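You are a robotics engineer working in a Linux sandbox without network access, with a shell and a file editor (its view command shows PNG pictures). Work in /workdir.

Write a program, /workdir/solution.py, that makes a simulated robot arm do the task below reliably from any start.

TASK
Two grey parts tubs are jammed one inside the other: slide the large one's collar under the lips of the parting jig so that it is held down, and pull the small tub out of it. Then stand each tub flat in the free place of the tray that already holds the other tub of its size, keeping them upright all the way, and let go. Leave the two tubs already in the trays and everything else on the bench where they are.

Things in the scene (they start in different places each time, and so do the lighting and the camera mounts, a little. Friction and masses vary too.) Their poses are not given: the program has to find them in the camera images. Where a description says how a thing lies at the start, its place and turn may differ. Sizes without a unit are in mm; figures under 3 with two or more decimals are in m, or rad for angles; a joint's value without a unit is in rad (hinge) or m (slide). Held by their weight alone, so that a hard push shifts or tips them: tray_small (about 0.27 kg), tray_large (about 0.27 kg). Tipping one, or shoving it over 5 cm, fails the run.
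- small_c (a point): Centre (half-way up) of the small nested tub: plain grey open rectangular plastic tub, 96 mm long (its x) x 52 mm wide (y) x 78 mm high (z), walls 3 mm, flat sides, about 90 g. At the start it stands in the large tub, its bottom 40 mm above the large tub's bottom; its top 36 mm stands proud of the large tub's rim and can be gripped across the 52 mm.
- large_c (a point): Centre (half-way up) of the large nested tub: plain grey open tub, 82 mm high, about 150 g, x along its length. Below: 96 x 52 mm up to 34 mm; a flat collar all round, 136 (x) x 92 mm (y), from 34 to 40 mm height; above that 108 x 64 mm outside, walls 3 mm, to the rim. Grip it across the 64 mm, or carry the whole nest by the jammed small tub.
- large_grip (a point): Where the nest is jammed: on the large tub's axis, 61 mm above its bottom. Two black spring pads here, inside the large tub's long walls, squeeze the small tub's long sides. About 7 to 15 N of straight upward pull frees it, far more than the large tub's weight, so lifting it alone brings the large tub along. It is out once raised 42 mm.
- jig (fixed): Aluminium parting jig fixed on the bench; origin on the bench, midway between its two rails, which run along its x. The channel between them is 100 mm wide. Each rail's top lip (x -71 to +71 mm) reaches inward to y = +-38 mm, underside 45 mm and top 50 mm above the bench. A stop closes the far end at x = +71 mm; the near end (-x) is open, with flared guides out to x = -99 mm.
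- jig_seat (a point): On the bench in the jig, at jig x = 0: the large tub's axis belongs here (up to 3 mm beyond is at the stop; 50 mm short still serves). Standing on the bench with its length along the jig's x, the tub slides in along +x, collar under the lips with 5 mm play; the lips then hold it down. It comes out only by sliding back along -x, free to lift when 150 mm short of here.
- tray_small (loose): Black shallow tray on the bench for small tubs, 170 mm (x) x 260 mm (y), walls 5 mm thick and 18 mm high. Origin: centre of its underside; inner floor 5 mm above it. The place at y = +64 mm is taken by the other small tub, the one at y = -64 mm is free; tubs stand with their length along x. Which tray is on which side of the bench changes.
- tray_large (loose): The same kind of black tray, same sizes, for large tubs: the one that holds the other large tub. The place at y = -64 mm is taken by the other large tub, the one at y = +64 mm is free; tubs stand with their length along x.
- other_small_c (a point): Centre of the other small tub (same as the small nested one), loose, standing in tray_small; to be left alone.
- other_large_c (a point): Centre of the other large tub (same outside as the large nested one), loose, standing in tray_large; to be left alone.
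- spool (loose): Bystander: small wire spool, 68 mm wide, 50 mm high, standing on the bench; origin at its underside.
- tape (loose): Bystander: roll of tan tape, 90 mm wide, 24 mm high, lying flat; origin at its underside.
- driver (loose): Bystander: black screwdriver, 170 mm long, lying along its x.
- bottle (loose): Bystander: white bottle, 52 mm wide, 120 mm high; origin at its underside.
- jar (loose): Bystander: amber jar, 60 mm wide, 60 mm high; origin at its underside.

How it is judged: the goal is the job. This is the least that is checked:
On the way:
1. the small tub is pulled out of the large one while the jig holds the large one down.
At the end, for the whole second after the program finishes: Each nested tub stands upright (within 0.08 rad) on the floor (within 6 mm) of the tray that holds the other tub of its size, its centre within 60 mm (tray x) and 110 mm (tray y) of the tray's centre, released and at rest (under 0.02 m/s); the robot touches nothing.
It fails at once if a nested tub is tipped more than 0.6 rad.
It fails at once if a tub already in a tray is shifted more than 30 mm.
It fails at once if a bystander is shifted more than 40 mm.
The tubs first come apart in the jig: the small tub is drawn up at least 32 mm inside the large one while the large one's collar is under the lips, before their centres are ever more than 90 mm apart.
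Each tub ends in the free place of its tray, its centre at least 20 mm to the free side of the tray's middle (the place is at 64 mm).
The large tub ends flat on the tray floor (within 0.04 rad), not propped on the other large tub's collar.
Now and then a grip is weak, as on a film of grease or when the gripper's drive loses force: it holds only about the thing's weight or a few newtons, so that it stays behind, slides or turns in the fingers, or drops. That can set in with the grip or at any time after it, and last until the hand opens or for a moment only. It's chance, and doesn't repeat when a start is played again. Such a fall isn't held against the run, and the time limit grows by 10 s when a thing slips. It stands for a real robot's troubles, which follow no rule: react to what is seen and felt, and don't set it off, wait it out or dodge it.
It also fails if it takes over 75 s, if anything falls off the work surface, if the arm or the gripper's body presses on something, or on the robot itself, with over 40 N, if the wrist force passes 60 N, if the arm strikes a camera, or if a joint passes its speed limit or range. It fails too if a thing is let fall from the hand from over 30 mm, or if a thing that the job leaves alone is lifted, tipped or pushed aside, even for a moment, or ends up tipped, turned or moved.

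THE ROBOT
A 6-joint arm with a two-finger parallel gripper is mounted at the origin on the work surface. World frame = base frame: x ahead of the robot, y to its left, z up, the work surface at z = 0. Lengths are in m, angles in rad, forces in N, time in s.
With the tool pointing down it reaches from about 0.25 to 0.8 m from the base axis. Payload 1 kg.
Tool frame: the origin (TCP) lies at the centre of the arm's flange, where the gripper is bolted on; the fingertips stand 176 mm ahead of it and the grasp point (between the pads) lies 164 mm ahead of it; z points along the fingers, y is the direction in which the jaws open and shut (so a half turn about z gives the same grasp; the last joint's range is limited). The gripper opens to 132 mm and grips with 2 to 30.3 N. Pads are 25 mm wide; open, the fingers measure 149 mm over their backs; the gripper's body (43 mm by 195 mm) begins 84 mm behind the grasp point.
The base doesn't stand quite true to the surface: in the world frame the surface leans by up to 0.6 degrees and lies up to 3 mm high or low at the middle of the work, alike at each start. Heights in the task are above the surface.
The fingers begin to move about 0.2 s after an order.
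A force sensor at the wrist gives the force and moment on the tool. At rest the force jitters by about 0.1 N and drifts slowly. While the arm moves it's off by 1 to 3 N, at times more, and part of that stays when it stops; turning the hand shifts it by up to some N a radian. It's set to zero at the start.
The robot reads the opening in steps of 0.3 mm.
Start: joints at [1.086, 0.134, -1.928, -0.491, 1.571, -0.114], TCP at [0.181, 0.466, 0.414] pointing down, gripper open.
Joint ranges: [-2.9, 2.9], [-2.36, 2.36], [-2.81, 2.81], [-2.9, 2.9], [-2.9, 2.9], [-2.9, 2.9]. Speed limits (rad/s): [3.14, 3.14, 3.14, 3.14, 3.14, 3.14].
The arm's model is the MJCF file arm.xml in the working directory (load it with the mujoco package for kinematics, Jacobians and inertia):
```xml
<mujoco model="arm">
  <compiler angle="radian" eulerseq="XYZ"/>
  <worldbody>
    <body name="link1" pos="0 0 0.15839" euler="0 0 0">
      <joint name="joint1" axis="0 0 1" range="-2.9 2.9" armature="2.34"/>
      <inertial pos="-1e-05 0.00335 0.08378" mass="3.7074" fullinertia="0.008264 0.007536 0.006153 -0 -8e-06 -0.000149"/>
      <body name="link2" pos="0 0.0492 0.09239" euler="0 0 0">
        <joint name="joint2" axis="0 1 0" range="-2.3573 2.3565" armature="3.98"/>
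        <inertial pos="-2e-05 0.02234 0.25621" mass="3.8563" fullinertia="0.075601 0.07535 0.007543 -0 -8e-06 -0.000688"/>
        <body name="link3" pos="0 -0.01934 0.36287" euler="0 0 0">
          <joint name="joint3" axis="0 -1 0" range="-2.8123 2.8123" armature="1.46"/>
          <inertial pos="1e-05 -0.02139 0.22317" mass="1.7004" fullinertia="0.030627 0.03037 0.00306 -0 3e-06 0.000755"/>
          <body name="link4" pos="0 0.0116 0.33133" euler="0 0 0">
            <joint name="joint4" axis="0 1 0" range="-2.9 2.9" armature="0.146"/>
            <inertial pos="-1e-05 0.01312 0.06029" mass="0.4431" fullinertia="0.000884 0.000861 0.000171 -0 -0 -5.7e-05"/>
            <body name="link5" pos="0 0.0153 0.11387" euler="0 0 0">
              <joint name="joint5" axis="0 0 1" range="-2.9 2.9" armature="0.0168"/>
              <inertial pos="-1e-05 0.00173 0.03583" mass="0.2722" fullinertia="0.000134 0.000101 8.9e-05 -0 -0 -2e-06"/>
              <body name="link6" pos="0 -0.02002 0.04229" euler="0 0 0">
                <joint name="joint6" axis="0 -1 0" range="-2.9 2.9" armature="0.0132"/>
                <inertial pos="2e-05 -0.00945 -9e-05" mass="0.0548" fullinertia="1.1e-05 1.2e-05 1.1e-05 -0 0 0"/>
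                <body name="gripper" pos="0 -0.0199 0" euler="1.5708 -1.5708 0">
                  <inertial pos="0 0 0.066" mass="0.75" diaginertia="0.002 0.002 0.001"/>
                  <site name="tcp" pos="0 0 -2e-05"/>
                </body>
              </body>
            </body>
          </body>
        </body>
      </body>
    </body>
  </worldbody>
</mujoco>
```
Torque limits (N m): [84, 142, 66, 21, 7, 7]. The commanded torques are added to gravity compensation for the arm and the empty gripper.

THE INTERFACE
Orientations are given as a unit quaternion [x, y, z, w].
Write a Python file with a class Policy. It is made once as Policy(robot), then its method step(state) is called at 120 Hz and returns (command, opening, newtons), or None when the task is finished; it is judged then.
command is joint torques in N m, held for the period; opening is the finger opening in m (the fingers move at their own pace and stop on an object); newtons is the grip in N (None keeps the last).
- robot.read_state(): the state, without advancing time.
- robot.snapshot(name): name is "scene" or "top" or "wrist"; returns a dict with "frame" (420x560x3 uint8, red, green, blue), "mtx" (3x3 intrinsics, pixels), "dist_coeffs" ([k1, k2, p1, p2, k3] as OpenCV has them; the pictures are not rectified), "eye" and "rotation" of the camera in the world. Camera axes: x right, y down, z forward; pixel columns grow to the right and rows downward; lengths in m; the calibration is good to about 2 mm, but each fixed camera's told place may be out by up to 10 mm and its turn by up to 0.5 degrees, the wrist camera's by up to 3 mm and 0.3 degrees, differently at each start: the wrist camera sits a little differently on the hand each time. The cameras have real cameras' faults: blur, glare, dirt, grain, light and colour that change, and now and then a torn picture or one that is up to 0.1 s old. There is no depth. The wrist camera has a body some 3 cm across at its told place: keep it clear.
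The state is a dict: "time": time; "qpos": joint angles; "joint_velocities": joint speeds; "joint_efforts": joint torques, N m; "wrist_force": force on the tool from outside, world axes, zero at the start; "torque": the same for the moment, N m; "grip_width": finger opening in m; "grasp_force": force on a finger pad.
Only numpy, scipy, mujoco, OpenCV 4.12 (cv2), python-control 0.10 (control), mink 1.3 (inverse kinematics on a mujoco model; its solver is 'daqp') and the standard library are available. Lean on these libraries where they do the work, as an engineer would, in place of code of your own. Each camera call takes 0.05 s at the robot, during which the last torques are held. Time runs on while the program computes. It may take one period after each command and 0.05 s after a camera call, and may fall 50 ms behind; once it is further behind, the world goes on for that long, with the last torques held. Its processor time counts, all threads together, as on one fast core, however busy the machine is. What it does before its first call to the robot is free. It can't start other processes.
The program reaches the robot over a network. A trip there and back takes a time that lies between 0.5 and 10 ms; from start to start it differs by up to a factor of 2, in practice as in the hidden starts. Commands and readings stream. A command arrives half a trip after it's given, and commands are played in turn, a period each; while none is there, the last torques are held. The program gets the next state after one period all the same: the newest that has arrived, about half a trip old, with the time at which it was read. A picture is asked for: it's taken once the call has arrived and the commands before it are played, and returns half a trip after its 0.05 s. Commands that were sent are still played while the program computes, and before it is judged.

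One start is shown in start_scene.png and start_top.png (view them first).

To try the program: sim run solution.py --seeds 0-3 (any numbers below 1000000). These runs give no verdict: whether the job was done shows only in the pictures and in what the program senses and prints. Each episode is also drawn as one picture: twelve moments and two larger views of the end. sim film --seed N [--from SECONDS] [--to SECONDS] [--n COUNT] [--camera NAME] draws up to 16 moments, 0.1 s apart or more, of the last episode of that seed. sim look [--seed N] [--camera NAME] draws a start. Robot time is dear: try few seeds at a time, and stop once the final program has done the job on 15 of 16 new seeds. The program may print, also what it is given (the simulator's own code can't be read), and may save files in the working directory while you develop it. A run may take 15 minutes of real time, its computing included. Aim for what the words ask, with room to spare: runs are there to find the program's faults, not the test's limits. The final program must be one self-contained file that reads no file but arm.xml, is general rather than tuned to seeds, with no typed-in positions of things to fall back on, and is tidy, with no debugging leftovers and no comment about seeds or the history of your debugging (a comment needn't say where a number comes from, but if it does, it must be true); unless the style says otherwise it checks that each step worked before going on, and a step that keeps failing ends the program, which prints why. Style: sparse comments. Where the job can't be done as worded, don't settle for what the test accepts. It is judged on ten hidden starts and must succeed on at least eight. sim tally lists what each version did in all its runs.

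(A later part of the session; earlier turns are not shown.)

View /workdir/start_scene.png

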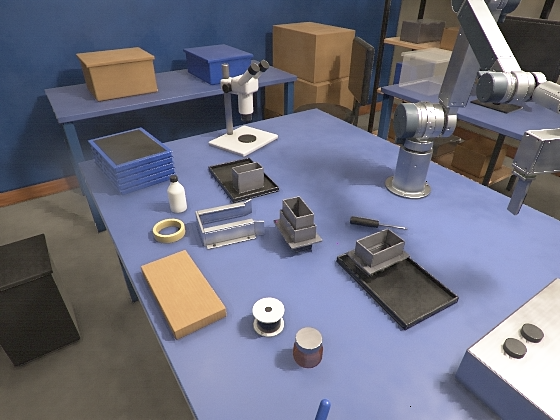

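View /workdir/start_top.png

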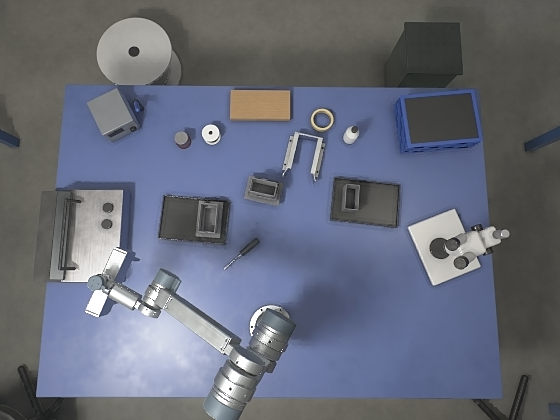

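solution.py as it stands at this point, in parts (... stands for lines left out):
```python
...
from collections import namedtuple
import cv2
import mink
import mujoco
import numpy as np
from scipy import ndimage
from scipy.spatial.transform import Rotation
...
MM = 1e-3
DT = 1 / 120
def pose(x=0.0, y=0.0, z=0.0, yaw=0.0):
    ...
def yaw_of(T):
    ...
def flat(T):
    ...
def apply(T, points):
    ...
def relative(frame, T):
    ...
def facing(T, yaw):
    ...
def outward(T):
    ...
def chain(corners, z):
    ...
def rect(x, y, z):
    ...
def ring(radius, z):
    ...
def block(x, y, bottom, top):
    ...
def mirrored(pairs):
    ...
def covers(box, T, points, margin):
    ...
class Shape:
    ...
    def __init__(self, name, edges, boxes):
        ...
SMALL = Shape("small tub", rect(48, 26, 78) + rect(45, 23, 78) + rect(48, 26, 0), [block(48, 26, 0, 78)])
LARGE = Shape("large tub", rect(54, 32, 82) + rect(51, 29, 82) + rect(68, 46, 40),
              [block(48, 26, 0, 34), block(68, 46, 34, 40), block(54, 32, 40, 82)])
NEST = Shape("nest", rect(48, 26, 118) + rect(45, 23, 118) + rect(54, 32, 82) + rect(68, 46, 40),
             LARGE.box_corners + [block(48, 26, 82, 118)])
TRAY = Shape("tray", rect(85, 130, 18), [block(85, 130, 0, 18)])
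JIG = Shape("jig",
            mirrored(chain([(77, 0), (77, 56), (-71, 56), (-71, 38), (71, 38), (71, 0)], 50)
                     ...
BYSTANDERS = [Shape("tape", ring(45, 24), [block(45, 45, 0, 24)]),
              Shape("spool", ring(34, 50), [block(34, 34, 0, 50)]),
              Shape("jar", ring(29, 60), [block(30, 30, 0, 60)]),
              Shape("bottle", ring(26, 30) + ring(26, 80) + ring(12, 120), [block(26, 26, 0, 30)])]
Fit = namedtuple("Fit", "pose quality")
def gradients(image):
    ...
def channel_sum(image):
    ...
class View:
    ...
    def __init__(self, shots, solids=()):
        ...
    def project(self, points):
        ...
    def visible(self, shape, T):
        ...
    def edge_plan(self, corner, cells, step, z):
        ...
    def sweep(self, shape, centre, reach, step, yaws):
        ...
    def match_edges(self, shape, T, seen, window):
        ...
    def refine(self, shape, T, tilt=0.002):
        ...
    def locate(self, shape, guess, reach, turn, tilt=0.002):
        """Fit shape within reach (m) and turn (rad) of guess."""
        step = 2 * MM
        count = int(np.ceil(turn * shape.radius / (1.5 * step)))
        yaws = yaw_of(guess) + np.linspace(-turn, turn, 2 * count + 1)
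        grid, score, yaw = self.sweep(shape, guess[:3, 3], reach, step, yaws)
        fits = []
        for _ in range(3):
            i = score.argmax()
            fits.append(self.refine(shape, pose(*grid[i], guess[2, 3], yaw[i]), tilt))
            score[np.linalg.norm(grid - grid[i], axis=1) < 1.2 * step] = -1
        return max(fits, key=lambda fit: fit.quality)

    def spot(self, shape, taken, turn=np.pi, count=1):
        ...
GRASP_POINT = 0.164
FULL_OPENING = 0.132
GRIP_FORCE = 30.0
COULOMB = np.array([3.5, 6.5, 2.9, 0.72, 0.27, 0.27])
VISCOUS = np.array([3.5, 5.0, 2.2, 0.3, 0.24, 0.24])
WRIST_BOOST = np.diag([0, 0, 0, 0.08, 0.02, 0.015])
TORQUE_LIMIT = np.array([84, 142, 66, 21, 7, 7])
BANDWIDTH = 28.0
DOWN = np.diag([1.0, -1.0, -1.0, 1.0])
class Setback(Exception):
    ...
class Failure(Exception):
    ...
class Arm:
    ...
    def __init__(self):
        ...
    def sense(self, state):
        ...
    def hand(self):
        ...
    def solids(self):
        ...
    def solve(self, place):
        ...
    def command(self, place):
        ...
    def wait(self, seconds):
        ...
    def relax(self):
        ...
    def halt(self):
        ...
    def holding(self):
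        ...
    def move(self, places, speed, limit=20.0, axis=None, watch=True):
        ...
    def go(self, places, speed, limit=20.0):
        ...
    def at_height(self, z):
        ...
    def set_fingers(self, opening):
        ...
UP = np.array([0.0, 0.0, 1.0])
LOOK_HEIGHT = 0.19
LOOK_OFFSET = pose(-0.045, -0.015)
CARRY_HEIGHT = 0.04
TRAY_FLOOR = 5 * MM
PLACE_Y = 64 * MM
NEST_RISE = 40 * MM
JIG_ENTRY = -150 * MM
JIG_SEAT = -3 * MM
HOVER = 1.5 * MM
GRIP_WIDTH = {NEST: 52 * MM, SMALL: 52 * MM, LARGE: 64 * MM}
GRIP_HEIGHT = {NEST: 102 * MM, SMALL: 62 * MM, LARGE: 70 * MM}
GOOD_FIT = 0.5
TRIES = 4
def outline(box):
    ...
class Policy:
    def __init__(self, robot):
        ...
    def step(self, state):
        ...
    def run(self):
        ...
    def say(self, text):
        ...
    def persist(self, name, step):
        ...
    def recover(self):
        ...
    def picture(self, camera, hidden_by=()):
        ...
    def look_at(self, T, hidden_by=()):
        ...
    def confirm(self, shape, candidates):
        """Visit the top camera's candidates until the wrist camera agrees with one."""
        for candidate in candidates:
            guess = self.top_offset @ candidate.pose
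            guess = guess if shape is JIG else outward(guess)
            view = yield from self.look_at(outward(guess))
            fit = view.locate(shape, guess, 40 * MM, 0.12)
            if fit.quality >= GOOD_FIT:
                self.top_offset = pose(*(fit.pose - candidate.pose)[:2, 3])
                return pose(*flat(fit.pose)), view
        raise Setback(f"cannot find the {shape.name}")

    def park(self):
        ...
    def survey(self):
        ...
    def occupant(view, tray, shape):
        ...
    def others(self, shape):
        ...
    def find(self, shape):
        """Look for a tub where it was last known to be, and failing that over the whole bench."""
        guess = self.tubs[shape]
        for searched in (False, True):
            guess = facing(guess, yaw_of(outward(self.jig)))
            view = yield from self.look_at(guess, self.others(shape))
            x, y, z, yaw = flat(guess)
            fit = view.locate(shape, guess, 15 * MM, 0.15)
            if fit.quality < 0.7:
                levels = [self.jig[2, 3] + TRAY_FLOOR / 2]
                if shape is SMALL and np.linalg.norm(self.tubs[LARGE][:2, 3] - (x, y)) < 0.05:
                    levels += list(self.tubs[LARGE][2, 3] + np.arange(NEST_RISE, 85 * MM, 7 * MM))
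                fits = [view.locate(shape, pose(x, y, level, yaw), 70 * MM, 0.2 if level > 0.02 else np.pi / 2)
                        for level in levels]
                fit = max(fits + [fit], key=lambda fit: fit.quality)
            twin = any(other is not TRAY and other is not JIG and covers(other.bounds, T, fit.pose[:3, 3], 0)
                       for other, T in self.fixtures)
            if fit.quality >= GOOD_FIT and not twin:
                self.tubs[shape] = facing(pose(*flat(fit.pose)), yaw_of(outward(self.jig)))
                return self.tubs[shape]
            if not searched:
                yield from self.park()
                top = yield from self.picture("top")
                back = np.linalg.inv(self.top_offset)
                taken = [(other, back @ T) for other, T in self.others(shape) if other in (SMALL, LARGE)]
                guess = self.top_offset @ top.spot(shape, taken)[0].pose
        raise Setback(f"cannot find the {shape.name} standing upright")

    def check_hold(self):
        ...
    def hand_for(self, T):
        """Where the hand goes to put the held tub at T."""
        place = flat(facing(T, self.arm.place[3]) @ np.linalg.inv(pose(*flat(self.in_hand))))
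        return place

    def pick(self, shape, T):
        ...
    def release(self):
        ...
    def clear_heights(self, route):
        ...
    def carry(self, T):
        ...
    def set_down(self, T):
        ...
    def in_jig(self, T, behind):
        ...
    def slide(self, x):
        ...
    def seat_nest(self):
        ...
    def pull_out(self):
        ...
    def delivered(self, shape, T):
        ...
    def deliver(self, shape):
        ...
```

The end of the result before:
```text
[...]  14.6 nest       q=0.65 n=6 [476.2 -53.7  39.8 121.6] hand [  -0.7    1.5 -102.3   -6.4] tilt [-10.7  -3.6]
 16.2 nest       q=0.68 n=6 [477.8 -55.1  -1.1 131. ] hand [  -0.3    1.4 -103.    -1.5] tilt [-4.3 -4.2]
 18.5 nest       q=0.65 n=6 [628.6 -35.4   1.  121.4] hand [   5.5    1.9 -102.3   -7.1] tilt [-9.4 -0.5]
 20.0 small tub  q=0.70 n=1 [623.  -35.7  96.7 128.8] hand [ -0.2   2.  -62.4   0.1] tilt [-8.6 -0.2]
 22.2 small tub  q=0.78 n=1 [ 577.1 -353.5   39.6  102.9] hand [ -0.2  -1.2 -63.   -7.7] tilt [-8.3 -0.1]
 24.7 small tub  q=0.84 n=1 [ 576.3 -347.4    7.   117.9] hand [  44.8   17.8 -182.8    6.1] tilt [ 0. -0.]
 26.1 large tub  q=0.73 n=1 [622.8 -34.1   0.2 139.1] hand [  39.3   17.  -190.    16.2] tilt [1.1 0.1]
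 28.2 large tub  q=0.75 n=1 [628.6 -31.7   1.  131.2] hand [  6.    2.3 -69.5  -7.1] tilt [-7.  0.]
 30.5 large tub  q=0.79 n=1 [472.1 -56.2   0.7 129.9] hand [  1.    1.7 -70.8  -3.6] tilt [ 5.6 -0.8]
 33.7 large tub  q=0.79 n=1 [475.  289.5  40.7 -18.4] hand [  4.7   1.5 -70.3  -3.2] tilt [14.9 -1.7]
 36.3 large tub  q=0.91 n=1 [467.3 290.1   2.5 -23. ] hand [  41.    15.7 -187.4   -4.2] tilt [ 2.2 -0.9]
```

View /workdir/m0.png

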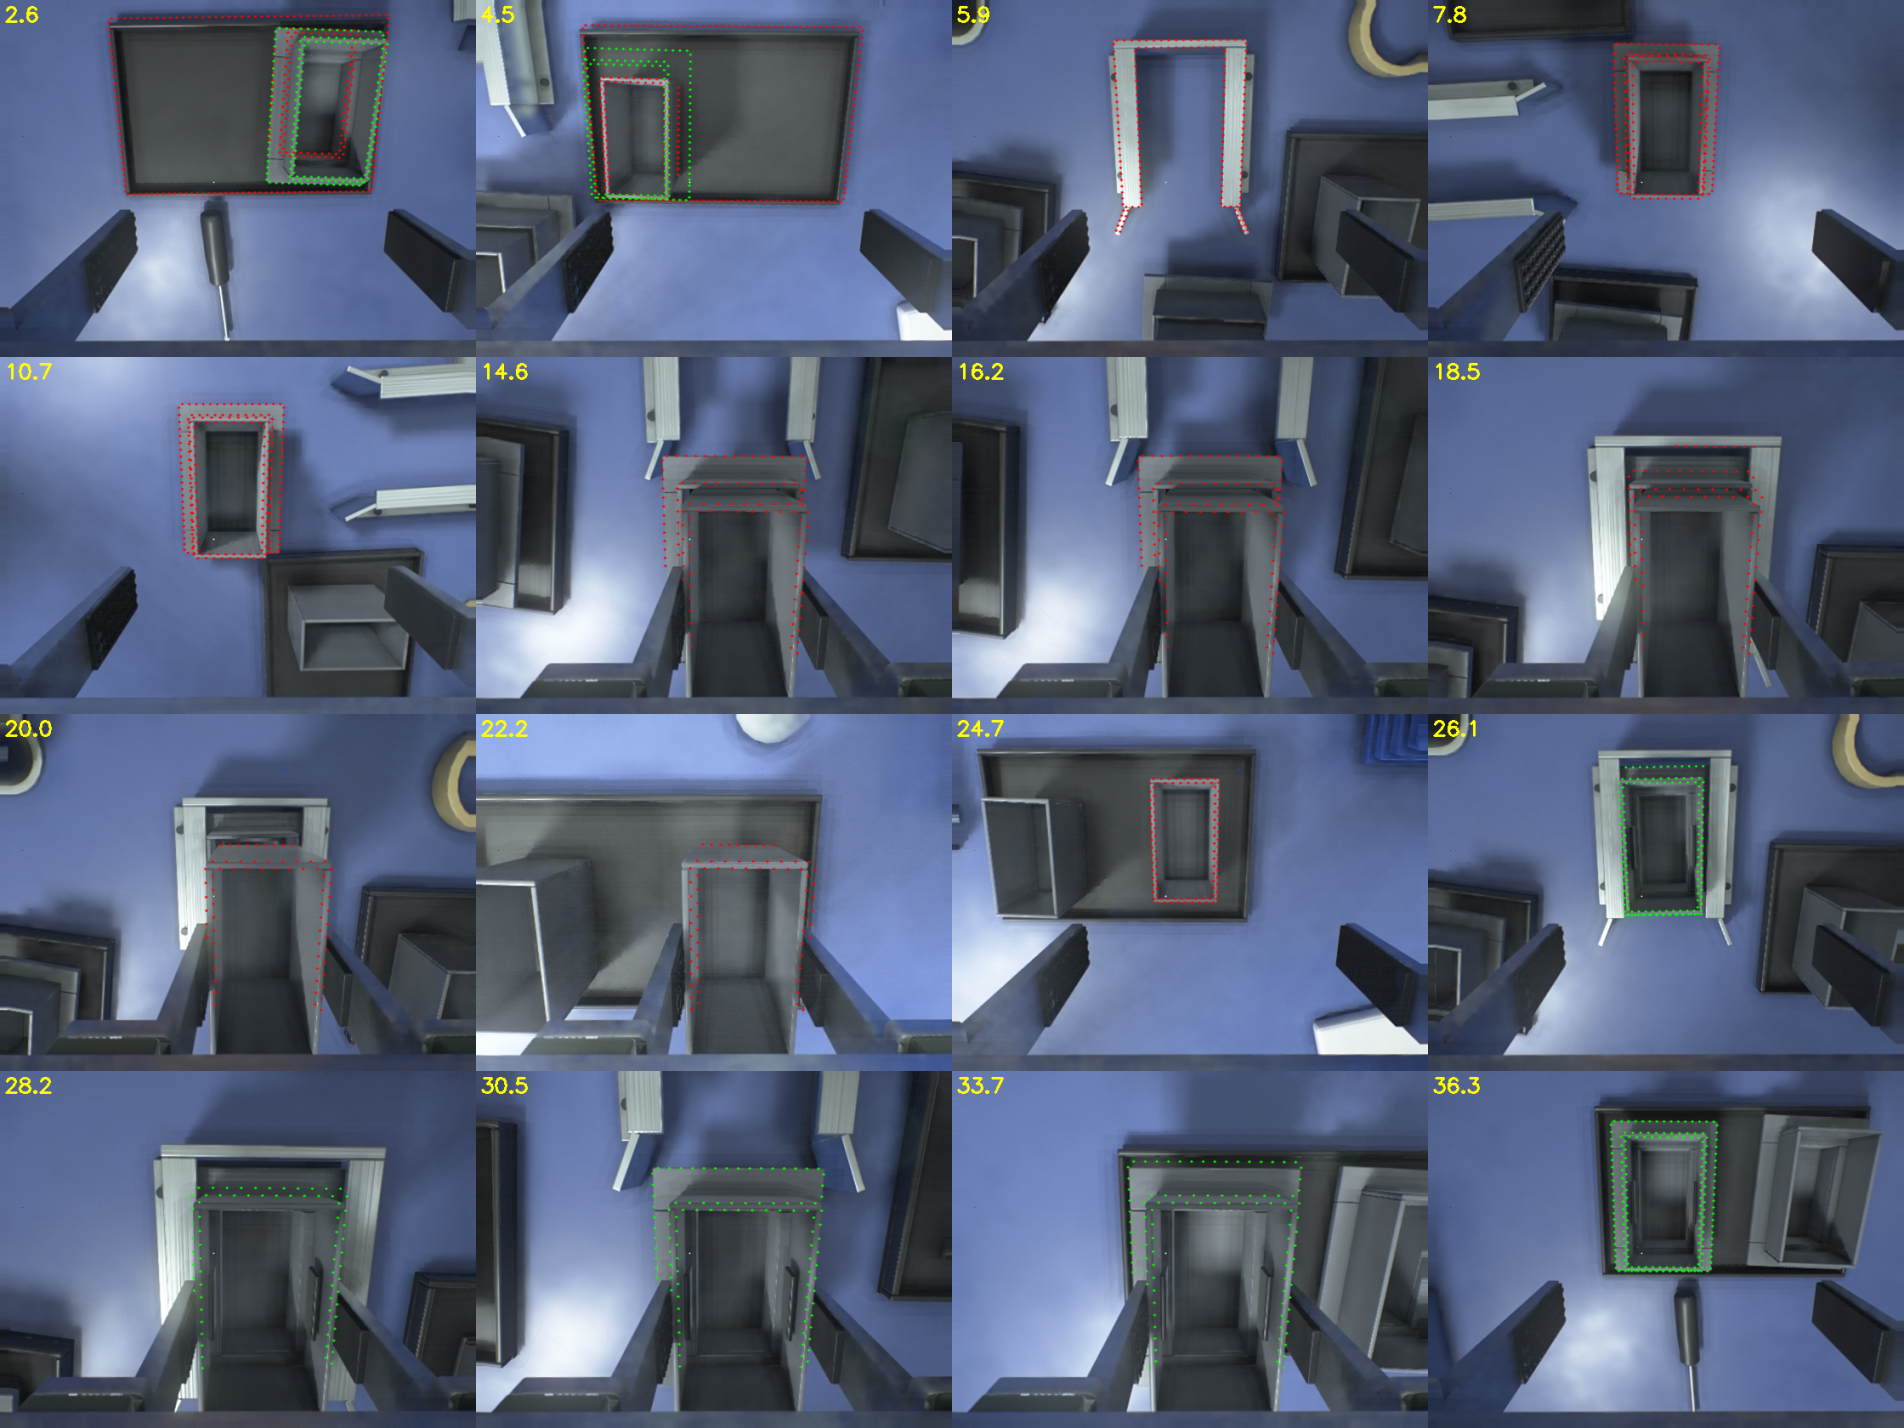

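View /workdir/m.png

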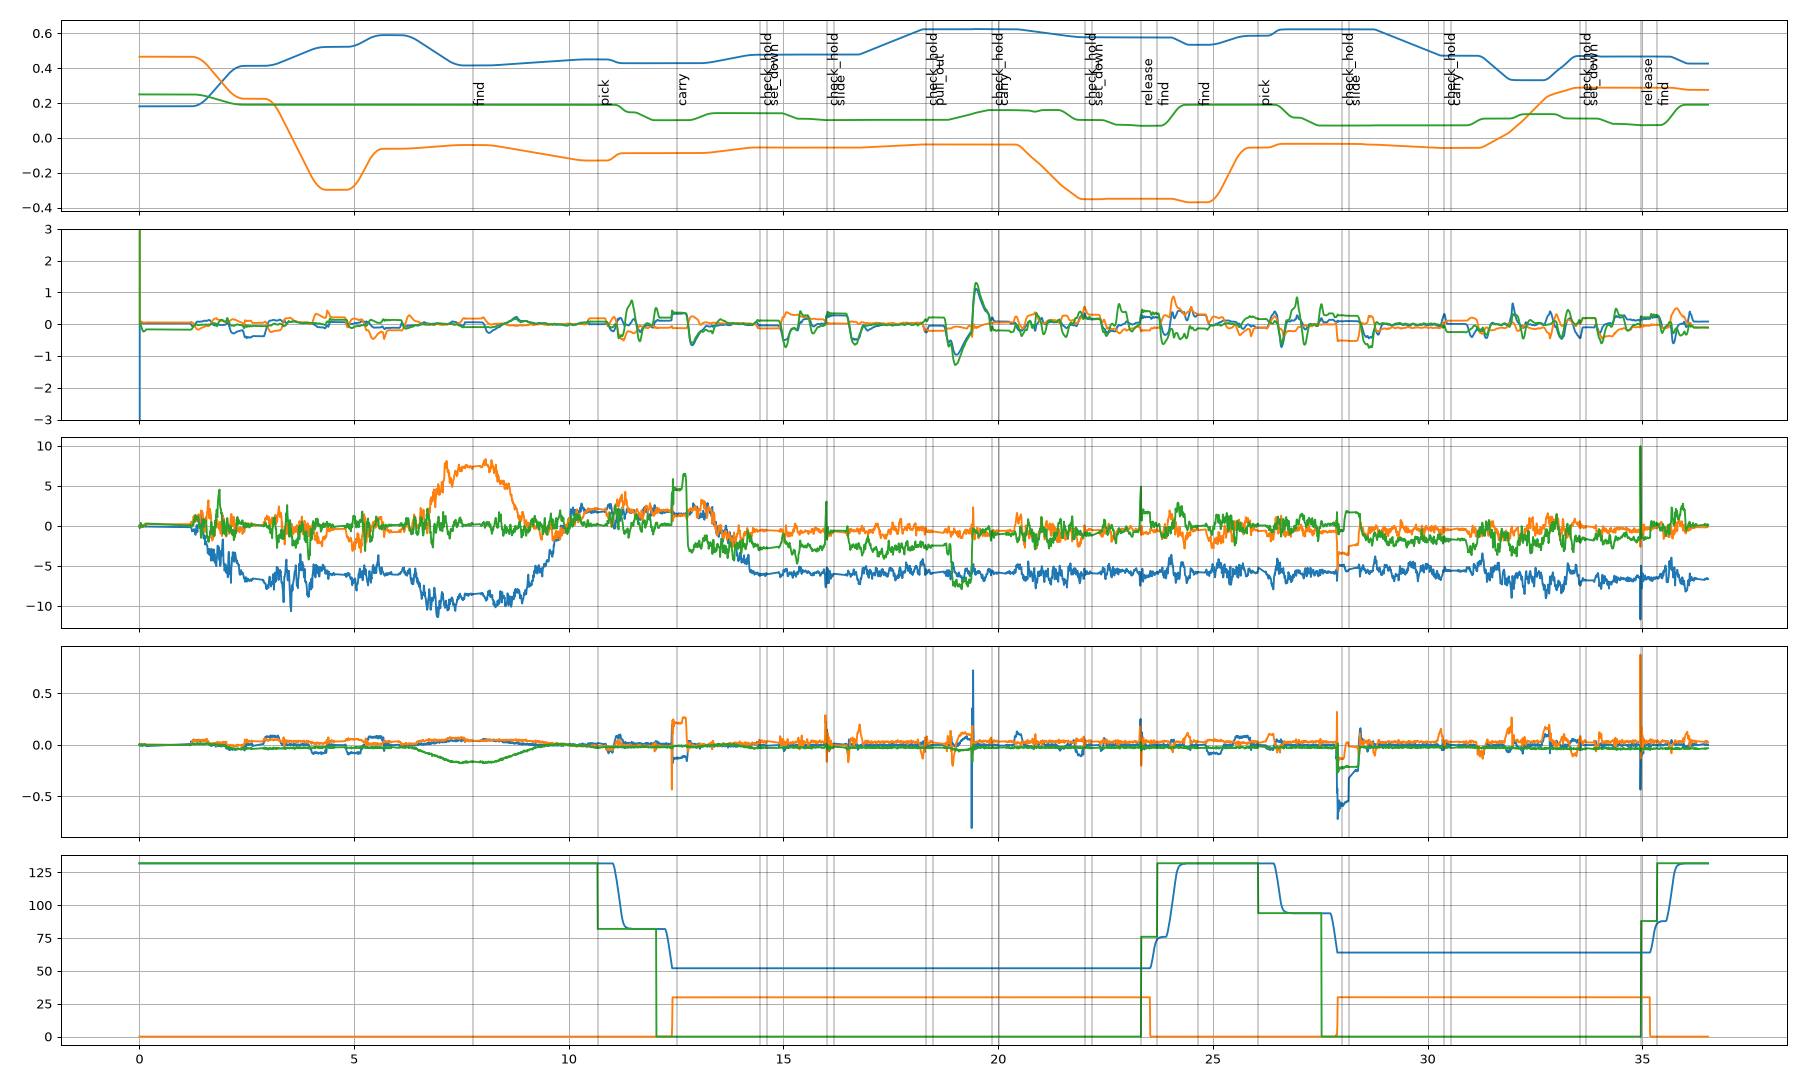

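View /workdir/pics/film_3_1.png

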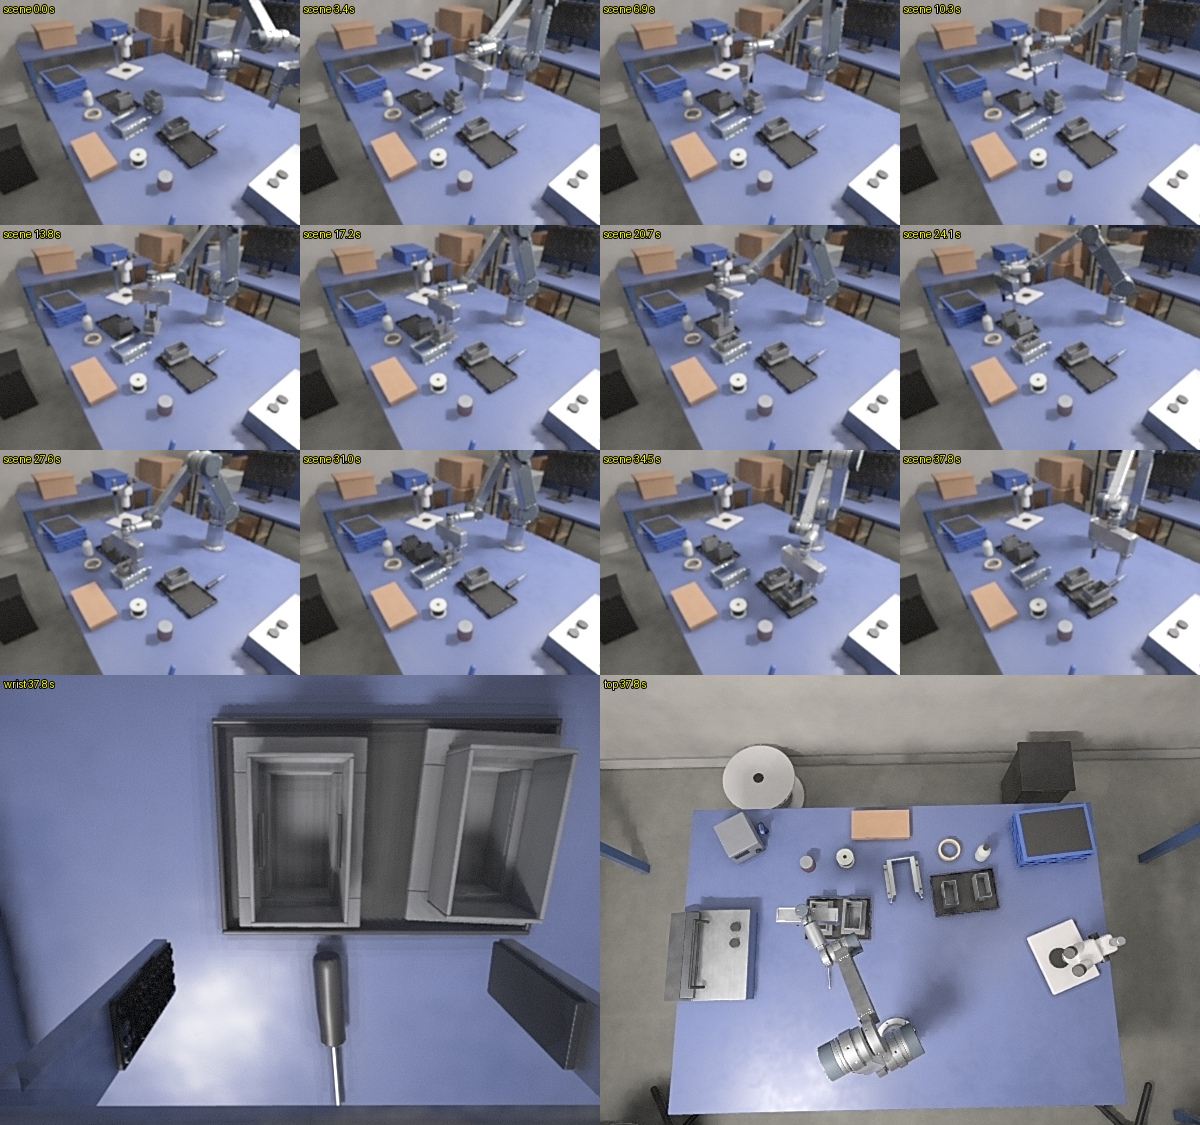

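```bash
cd /workdir; python - <<'E'
s=open('dev/vision.py').read()
s=s.replace('''        step = 2 * MM
        count = int(np.ceil(turn * shape.radius / (1.5 * step)))''','''        step = MM if reach < 20 * MM else 2 * MM
        count = int(np.ceil(turn * shape.radius / (1.5 * step)))''')
s=s.replace('''        for _ in range(3):
            i = score.argmax()
            fits.append''','''        for _ in range(5):
            i = score.argmax()
            fits.append''').replace("< 1.2 * step] = -1","< 2.4 * MM] = -1")
open('dev/vision.py','w').write(s)
s=open('dev/task.py').read()
s=s.replace('''        place = flat(facing(T, self.arm.place[3]) @ np.linalg.inv(pose(*flat(self.in_hand))))
        return place
''','''        return flat(outward(T) @ np.linalg.inv(pose(*flat(self.in_hand))))
''')
s=s.replace("guess = facing(guess, yaw_of(outward(self.jig)))","guess = facing(guess, 0.8 * np.arctan2(guess[1, 3], guess[0, 3]) + 0.2 * self.arm.place[3])")
s=s.replace("facing(pose(*flat(fit.pose)), yaw_of(outward(self.jig)))","pose(*flat(fit.pose))")
open('dev/task.py','w').write(s)
E
cat > dev/mk.sh <<'E'
cd /workdir; cat dev/vision.py dev/task.py > solution.py; cat solution.py dev/hook.py > dev/run.py
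E
sh dev/mk.sh; time sim run dev/run.py --seeds 9,11,17,23
```

```text
seed 9: ran (42.54 s, 1.42 s of it while the program computed)
  peaks (forces smoothed over 0.04 s; joint_speed as a share of its limit): {'wrist_N': 14.65, 'joint_speed': 0.78}
  printed:
     22.6 s  delivering the small tub: the small tub is not standing in its place
     28.6 s  delivering the small tub: the small tub is not standing in its place
     34.7 s  delivering the small tub: the small tub is not standing in its place
     40.7 s  delivering the small tub: the small tub is not standing in its place
     41.1 s  giving up: delivering the small tub failed 4 times
    saved 4_10396
seed 11: ran (34.34 s, 1.31 s of it while the program computed)
  peaks (forces smoothed over 0.04 s; joint_speed as a share of its limit): {'wrist_N': 5.43, 'joint_speed': 0.65}
  printed:
     32.8 s  both tubs stand in their trays
    saved 1_10402
seed 17: ran (34.37 s, 1.12 s of it while the program computed)
  peaks (forces smoothed over 0.04 s; joint_speed as a share of its limit): {'wrist_N': 5.95, 'joint_speed': 0.41}
  printed:
     32.8 s  both tubs stand in their trays
    saved 2_10400
seed 23: ran (37.92 s, 1.93 s of it while the program computed)
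  peaks (forces smoothed over 0.04 s; joint_speed as a share of its limit): {'wrist_N': 6.34, 'joint_speed': 0.4}
  printed:
     22.9 s  delivering the small tub: the tub was not felt to touch down
     36.4 s  both tubs stand in their trays
    saved 3_10401
seed 9 drawn, picture: /workdir/pics/film_7_9.png
seed 11 drawn, picture: /workdir/pics/film_7_11.png
seed 17 drawn, picture: /workdir/pics/film_7_17.png
seed 23 drawn, picture: /workdir/pics/film_7_23.png
4 run

real	0m44.291s
user	0m0.013s
sys	0m0.013s
```

```bash
cd /workdir; python dev/an.py 3_ 17 26; cp m.png a.png; cp m0.png a0.png; python dev/an.py 4_ 0 30
```

View /workdir/m0.png

View /workdir/a.png

View /workdir/a0.png

```text
 18.2 small tub  q=0.69 n=6 [ 665.7  106.6   86.1 -243.6] hand [ -1.3  -4.5 -74.8  -0.4] tilt [20.   0.1]
 19.0 small tub  q=0.60 n=6 [ 665.4  106.5   97.8 -246.9] hand [ -1.2  -4.7 -75.5  -3.7] tilt [20.7  0. ]
 21.1 small tub  q=0.60 n=6 [433.8 260.2  38.4 -91.2] hand [ -1.3  -5.2 -76.9  -3.3] tilt [22.5 -0.5]
 25.3 small tub  q=0.79 n=1 [436.1 267.2   4.4 -69.5] hand [  46.8   21.7 -185.5   24.1] tilt [-0.  0.]
  2.5 tray       q=0.81 n=5 [475.2 376.6   0.5  99.7] hand [  38.    21.5 -189.4  -21. ] tilt [0.6 0.7]
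  2.5 small tub  q=0.61 n=5 [477.2 304.6   4.6  73.2] hand [  31.4  -50.2 -185.3  -47.4] tilt [0. 0.]
  2.5 large tub  q=0.89 n=5 [483.7 312.    3.2  76.8] hand [  38.7  -43.6 -186.7  -43.8] tilt [ 2.2 -1. ]
  4.8 tray       q=0.94 n=5 [ 559.3 -357.7   -5.4   67.2] hand [  44.     1.7 -195.6    9.1] tilt [ 0.8 -1. ]
  4.8 small tub  q=0.99 n=5 [ 555.2 -291.9    6.5   -9.2] hand [  43.8   67.6 -183.7  -67.3] tilt [-0.   0.1]
  4.8 large tub  q=0.45 n=5 [ 555.6 -420.    -1.3   64. ] hand [  36.8  -60.3 -191.5    6. ] tilt [-0.5 -0.1]
  6.3 jig        q=0.97 n=1 [ 539.2  -98.4   -0.4 -110.5] hand [  42.1   18.6 -190.3    7.9] tilt [ 0.2 -0.1]
  7.5 nest       q=0.81 n=1 [ 506.8  108.    -1.3 -811. ] hand [  44.3   14.2 -191.5    9.4] tilt [3.6 0.4]
  8.3 nest       q=0.72 n=1 [ 506.8  108.    -1.4 -809.3] hand [  45.1   14.8 -191.4    2.2] tilt [3.1 0.1]
 12.3 nest       q=0.75 n=1 [ 390.4  -82.9   40.1 -111. ] hand [   0.3   -1.1 -102.1    1.2] tilt [10.8  2.6]
 13.8 nest       q=0.76 n=1 [ 390.7  -82.1   -0.9 -109.1] hand [   0.4   -1.2 -102.2    2.2] tilt [12.7  2.3]
 16.0 nest       q=0.84 n=1 [ 536.1  -98.4    0.6 -112.4] hand [   0.3   -1.3 -102.1    0.1] tilt [9.8 1. ]
 17.5 small tub  q=0.85 n=1 [ 535.6  -98.4   97.2 -113.8] hand [ -0.2  -1.4 -62.2  -1.7] tilt [ 8.3 -0.1]
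 20.3 small tub  q=0.74 n=1 [ 563.3 -421.9   39.5   69.3] hand [ -0.3  -1.4 -62.9  -0.2] tilt [10.8 -0. ]
 22.6 small tub  q=0.89 n=2 [ 563.7 -421.     7.7   66.5] hand [  45.1   15.3 -182.1    0.8] tilt [ 0.  -0.1]
 23.6 small tub  q=0.90 n=1 [ 563.7 -421.     7.9   67.4] hand [  45.3   15.2 -181.9    1.7] tilt [ 0.1 -0. ]
 26.4 small tub  q=0.78 n=1 [ 563.7 -422.6   38.3   68.3] hand [ -0.   -1.4 -63.3   0.4] tilt [7.9 0.1]
 28.6 small tub  q=0.90 n=2 [ 563.7 -421.2    7.5   66.7] hand [  44.9   15.1 -182.4    1. ] tilt [ 0.1 -0.1]
 29.7 small tub  q=0.90 n=1 [ 563.7 -421.2    7.8   66.3] hand [  45.1   15.  -182.    -0.1] tilt [ 0.1 -0.1]
```

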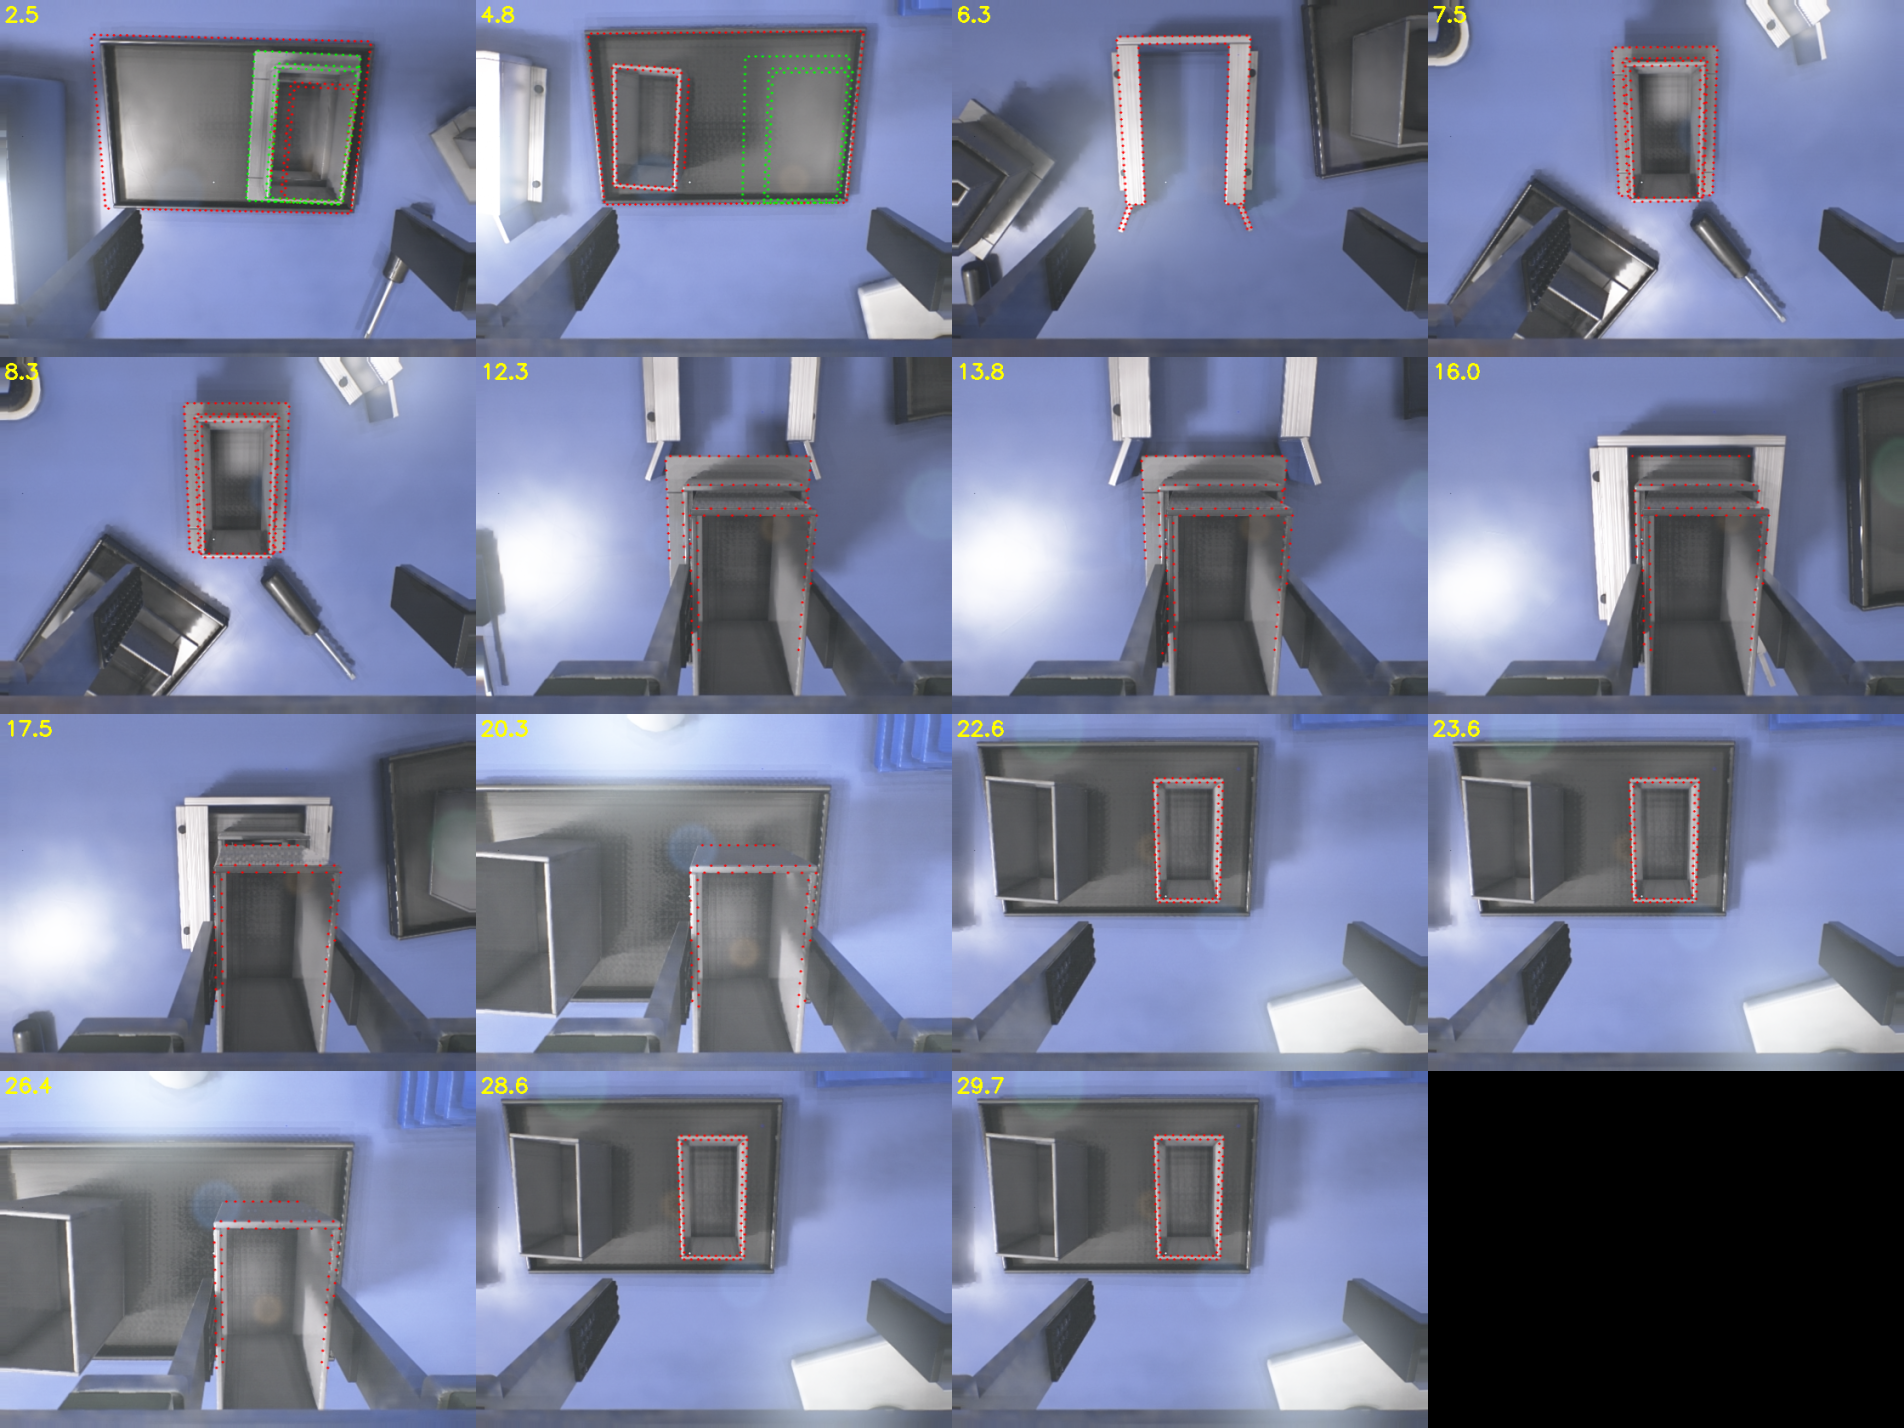

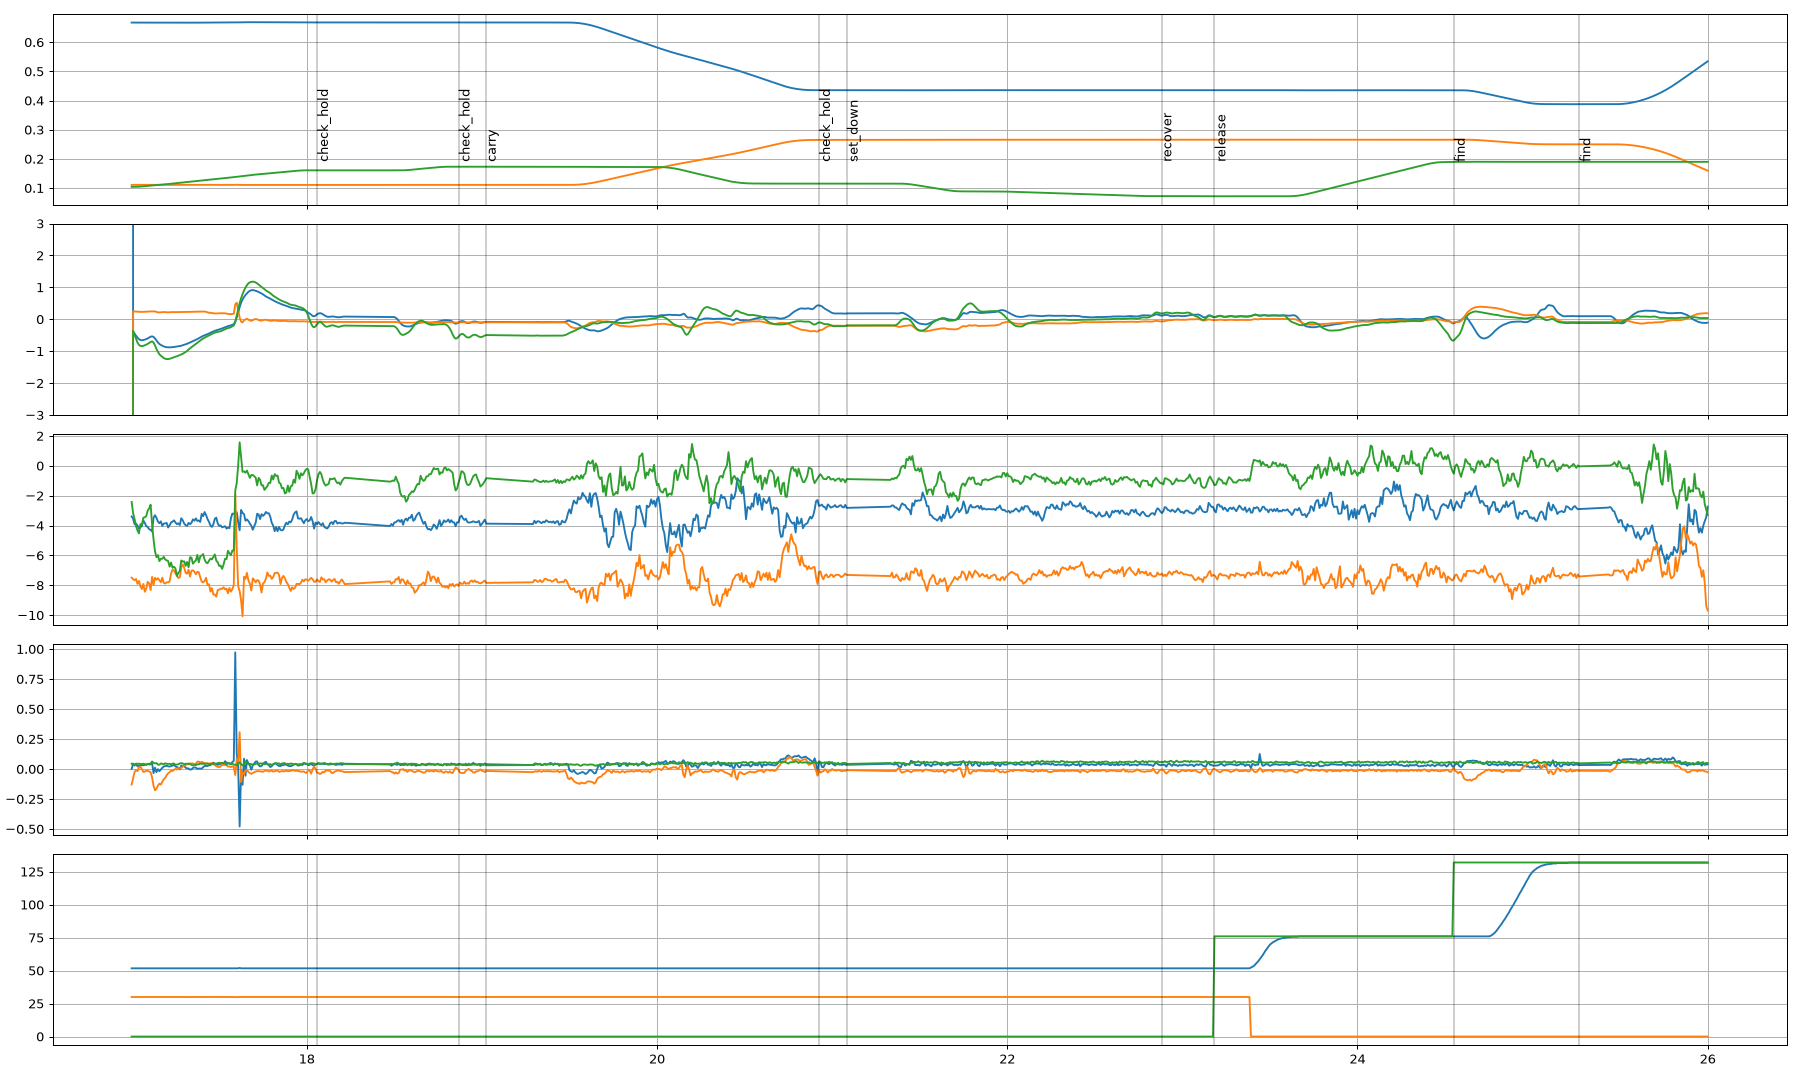

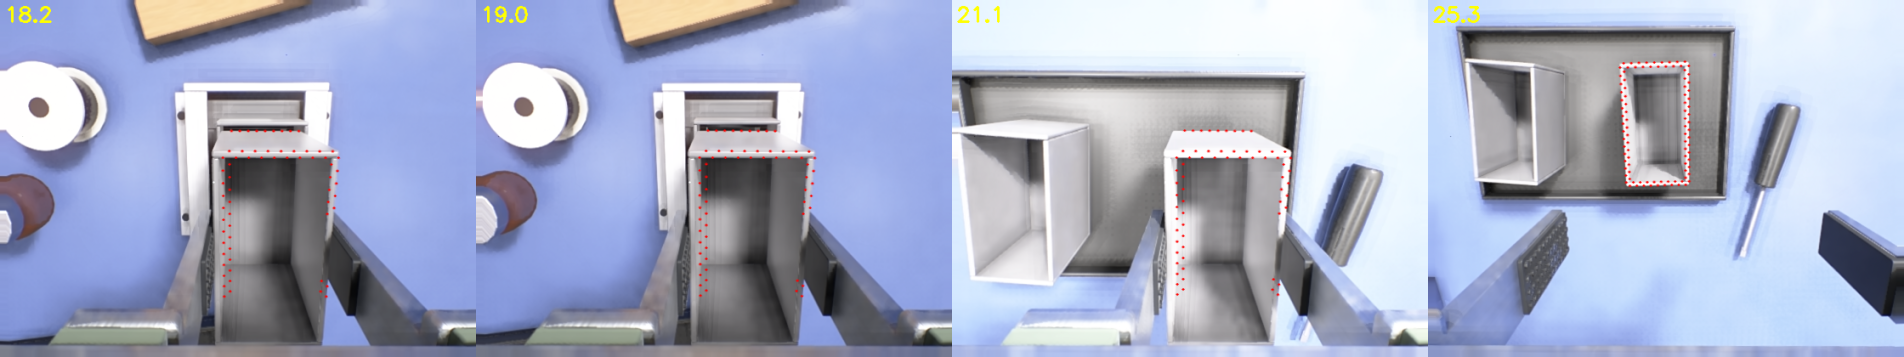

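```bash
cd /workdir; cat > dev/z.py <<'E'
import sys,pickle,glob;sys.path.insert(0,'.')
from solution import *
np.set_printoptions(precision=1,suppress=True,linewidth=160)
ims=[]
for run,t in[('3_',18.2),('0_',22.2),('0_',28.2),('4_',2.5)]:
    L,V,EV=pickle.load(open(glob.glob(f'dev/runs/{run}*.pkl')[0],'rb'))
    r=min(V,key=lambda r:abs(r['t']-t));v=View(r['shots'],r['solids']);print(v.noise)
    for n,g,a,k,T,q in r['fits']: print(n,flat(relative(r['hand'],T))*1e3,q)
    im=np.clip((v.image/16)**2-8,0,255).astype('u1')[:,:,::-1]
    im=im[130:340,190:440] if t>3 else im[20:230,80:330]
    g=np.sqrt(channel_sum(v.gx**2+v.gy**2));g=g[130:340,190:440] if t>3 else g[20:230,80:330]
    ims.append(np.vstack([cv2.resize(x,None,fx=2,fy=2,interpolation=cv2.INTER_CUBIC) for x in(im,cv2.cvtColor(np.clip(g*10,0,255).astype('u1'),cv2.COLOR_GRAY2BGR))]))
cv2.imwrite('m.png',np.hstack(ims))
E
python dev/z.py
```

View /workdir/m.png

```text
0.6702658
small tub [ -0.1  -0.7 -62.1   2.6] 0.6865671641791045
small tub [ -0.6  -2.1 -67.3  -8.2] 0.6470588235294118
small tub [ -1.3  -4.5 -74.8  -0.4] 0.6923076923076923
small tub [ -1.5  -5.3 -77.2   1.2] 0.6818181818181818
small tub [  6.3   9.3 -84.8  -2.6] 0.45714285714285713
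small tub [  5.7   7.  -96.2  -1.6] 0.5316455696202531
1.1125801
small tub [ -0.2  -1.2 -63.   -7.7] 0.7761194029850746
1.0094374
large tub [  6.    2.3 -69.5  -7.1] 0.75
0.9538545
tray [  38.    21.5 -189.4  -21. ] 0.8115942028985508
small tub [  31.4  -50.2 -185.3  -47.4] 0.6071428571428571
small tub [  26.    92.2 -184.5  -14.8] 0.37962962962962965
large tub [  38.7  -43.6 -186.7  -43.8] 0.8922155688622755
large tub [  42.7   75.6 -181.7  -20.5] 0.4431137724550898
```

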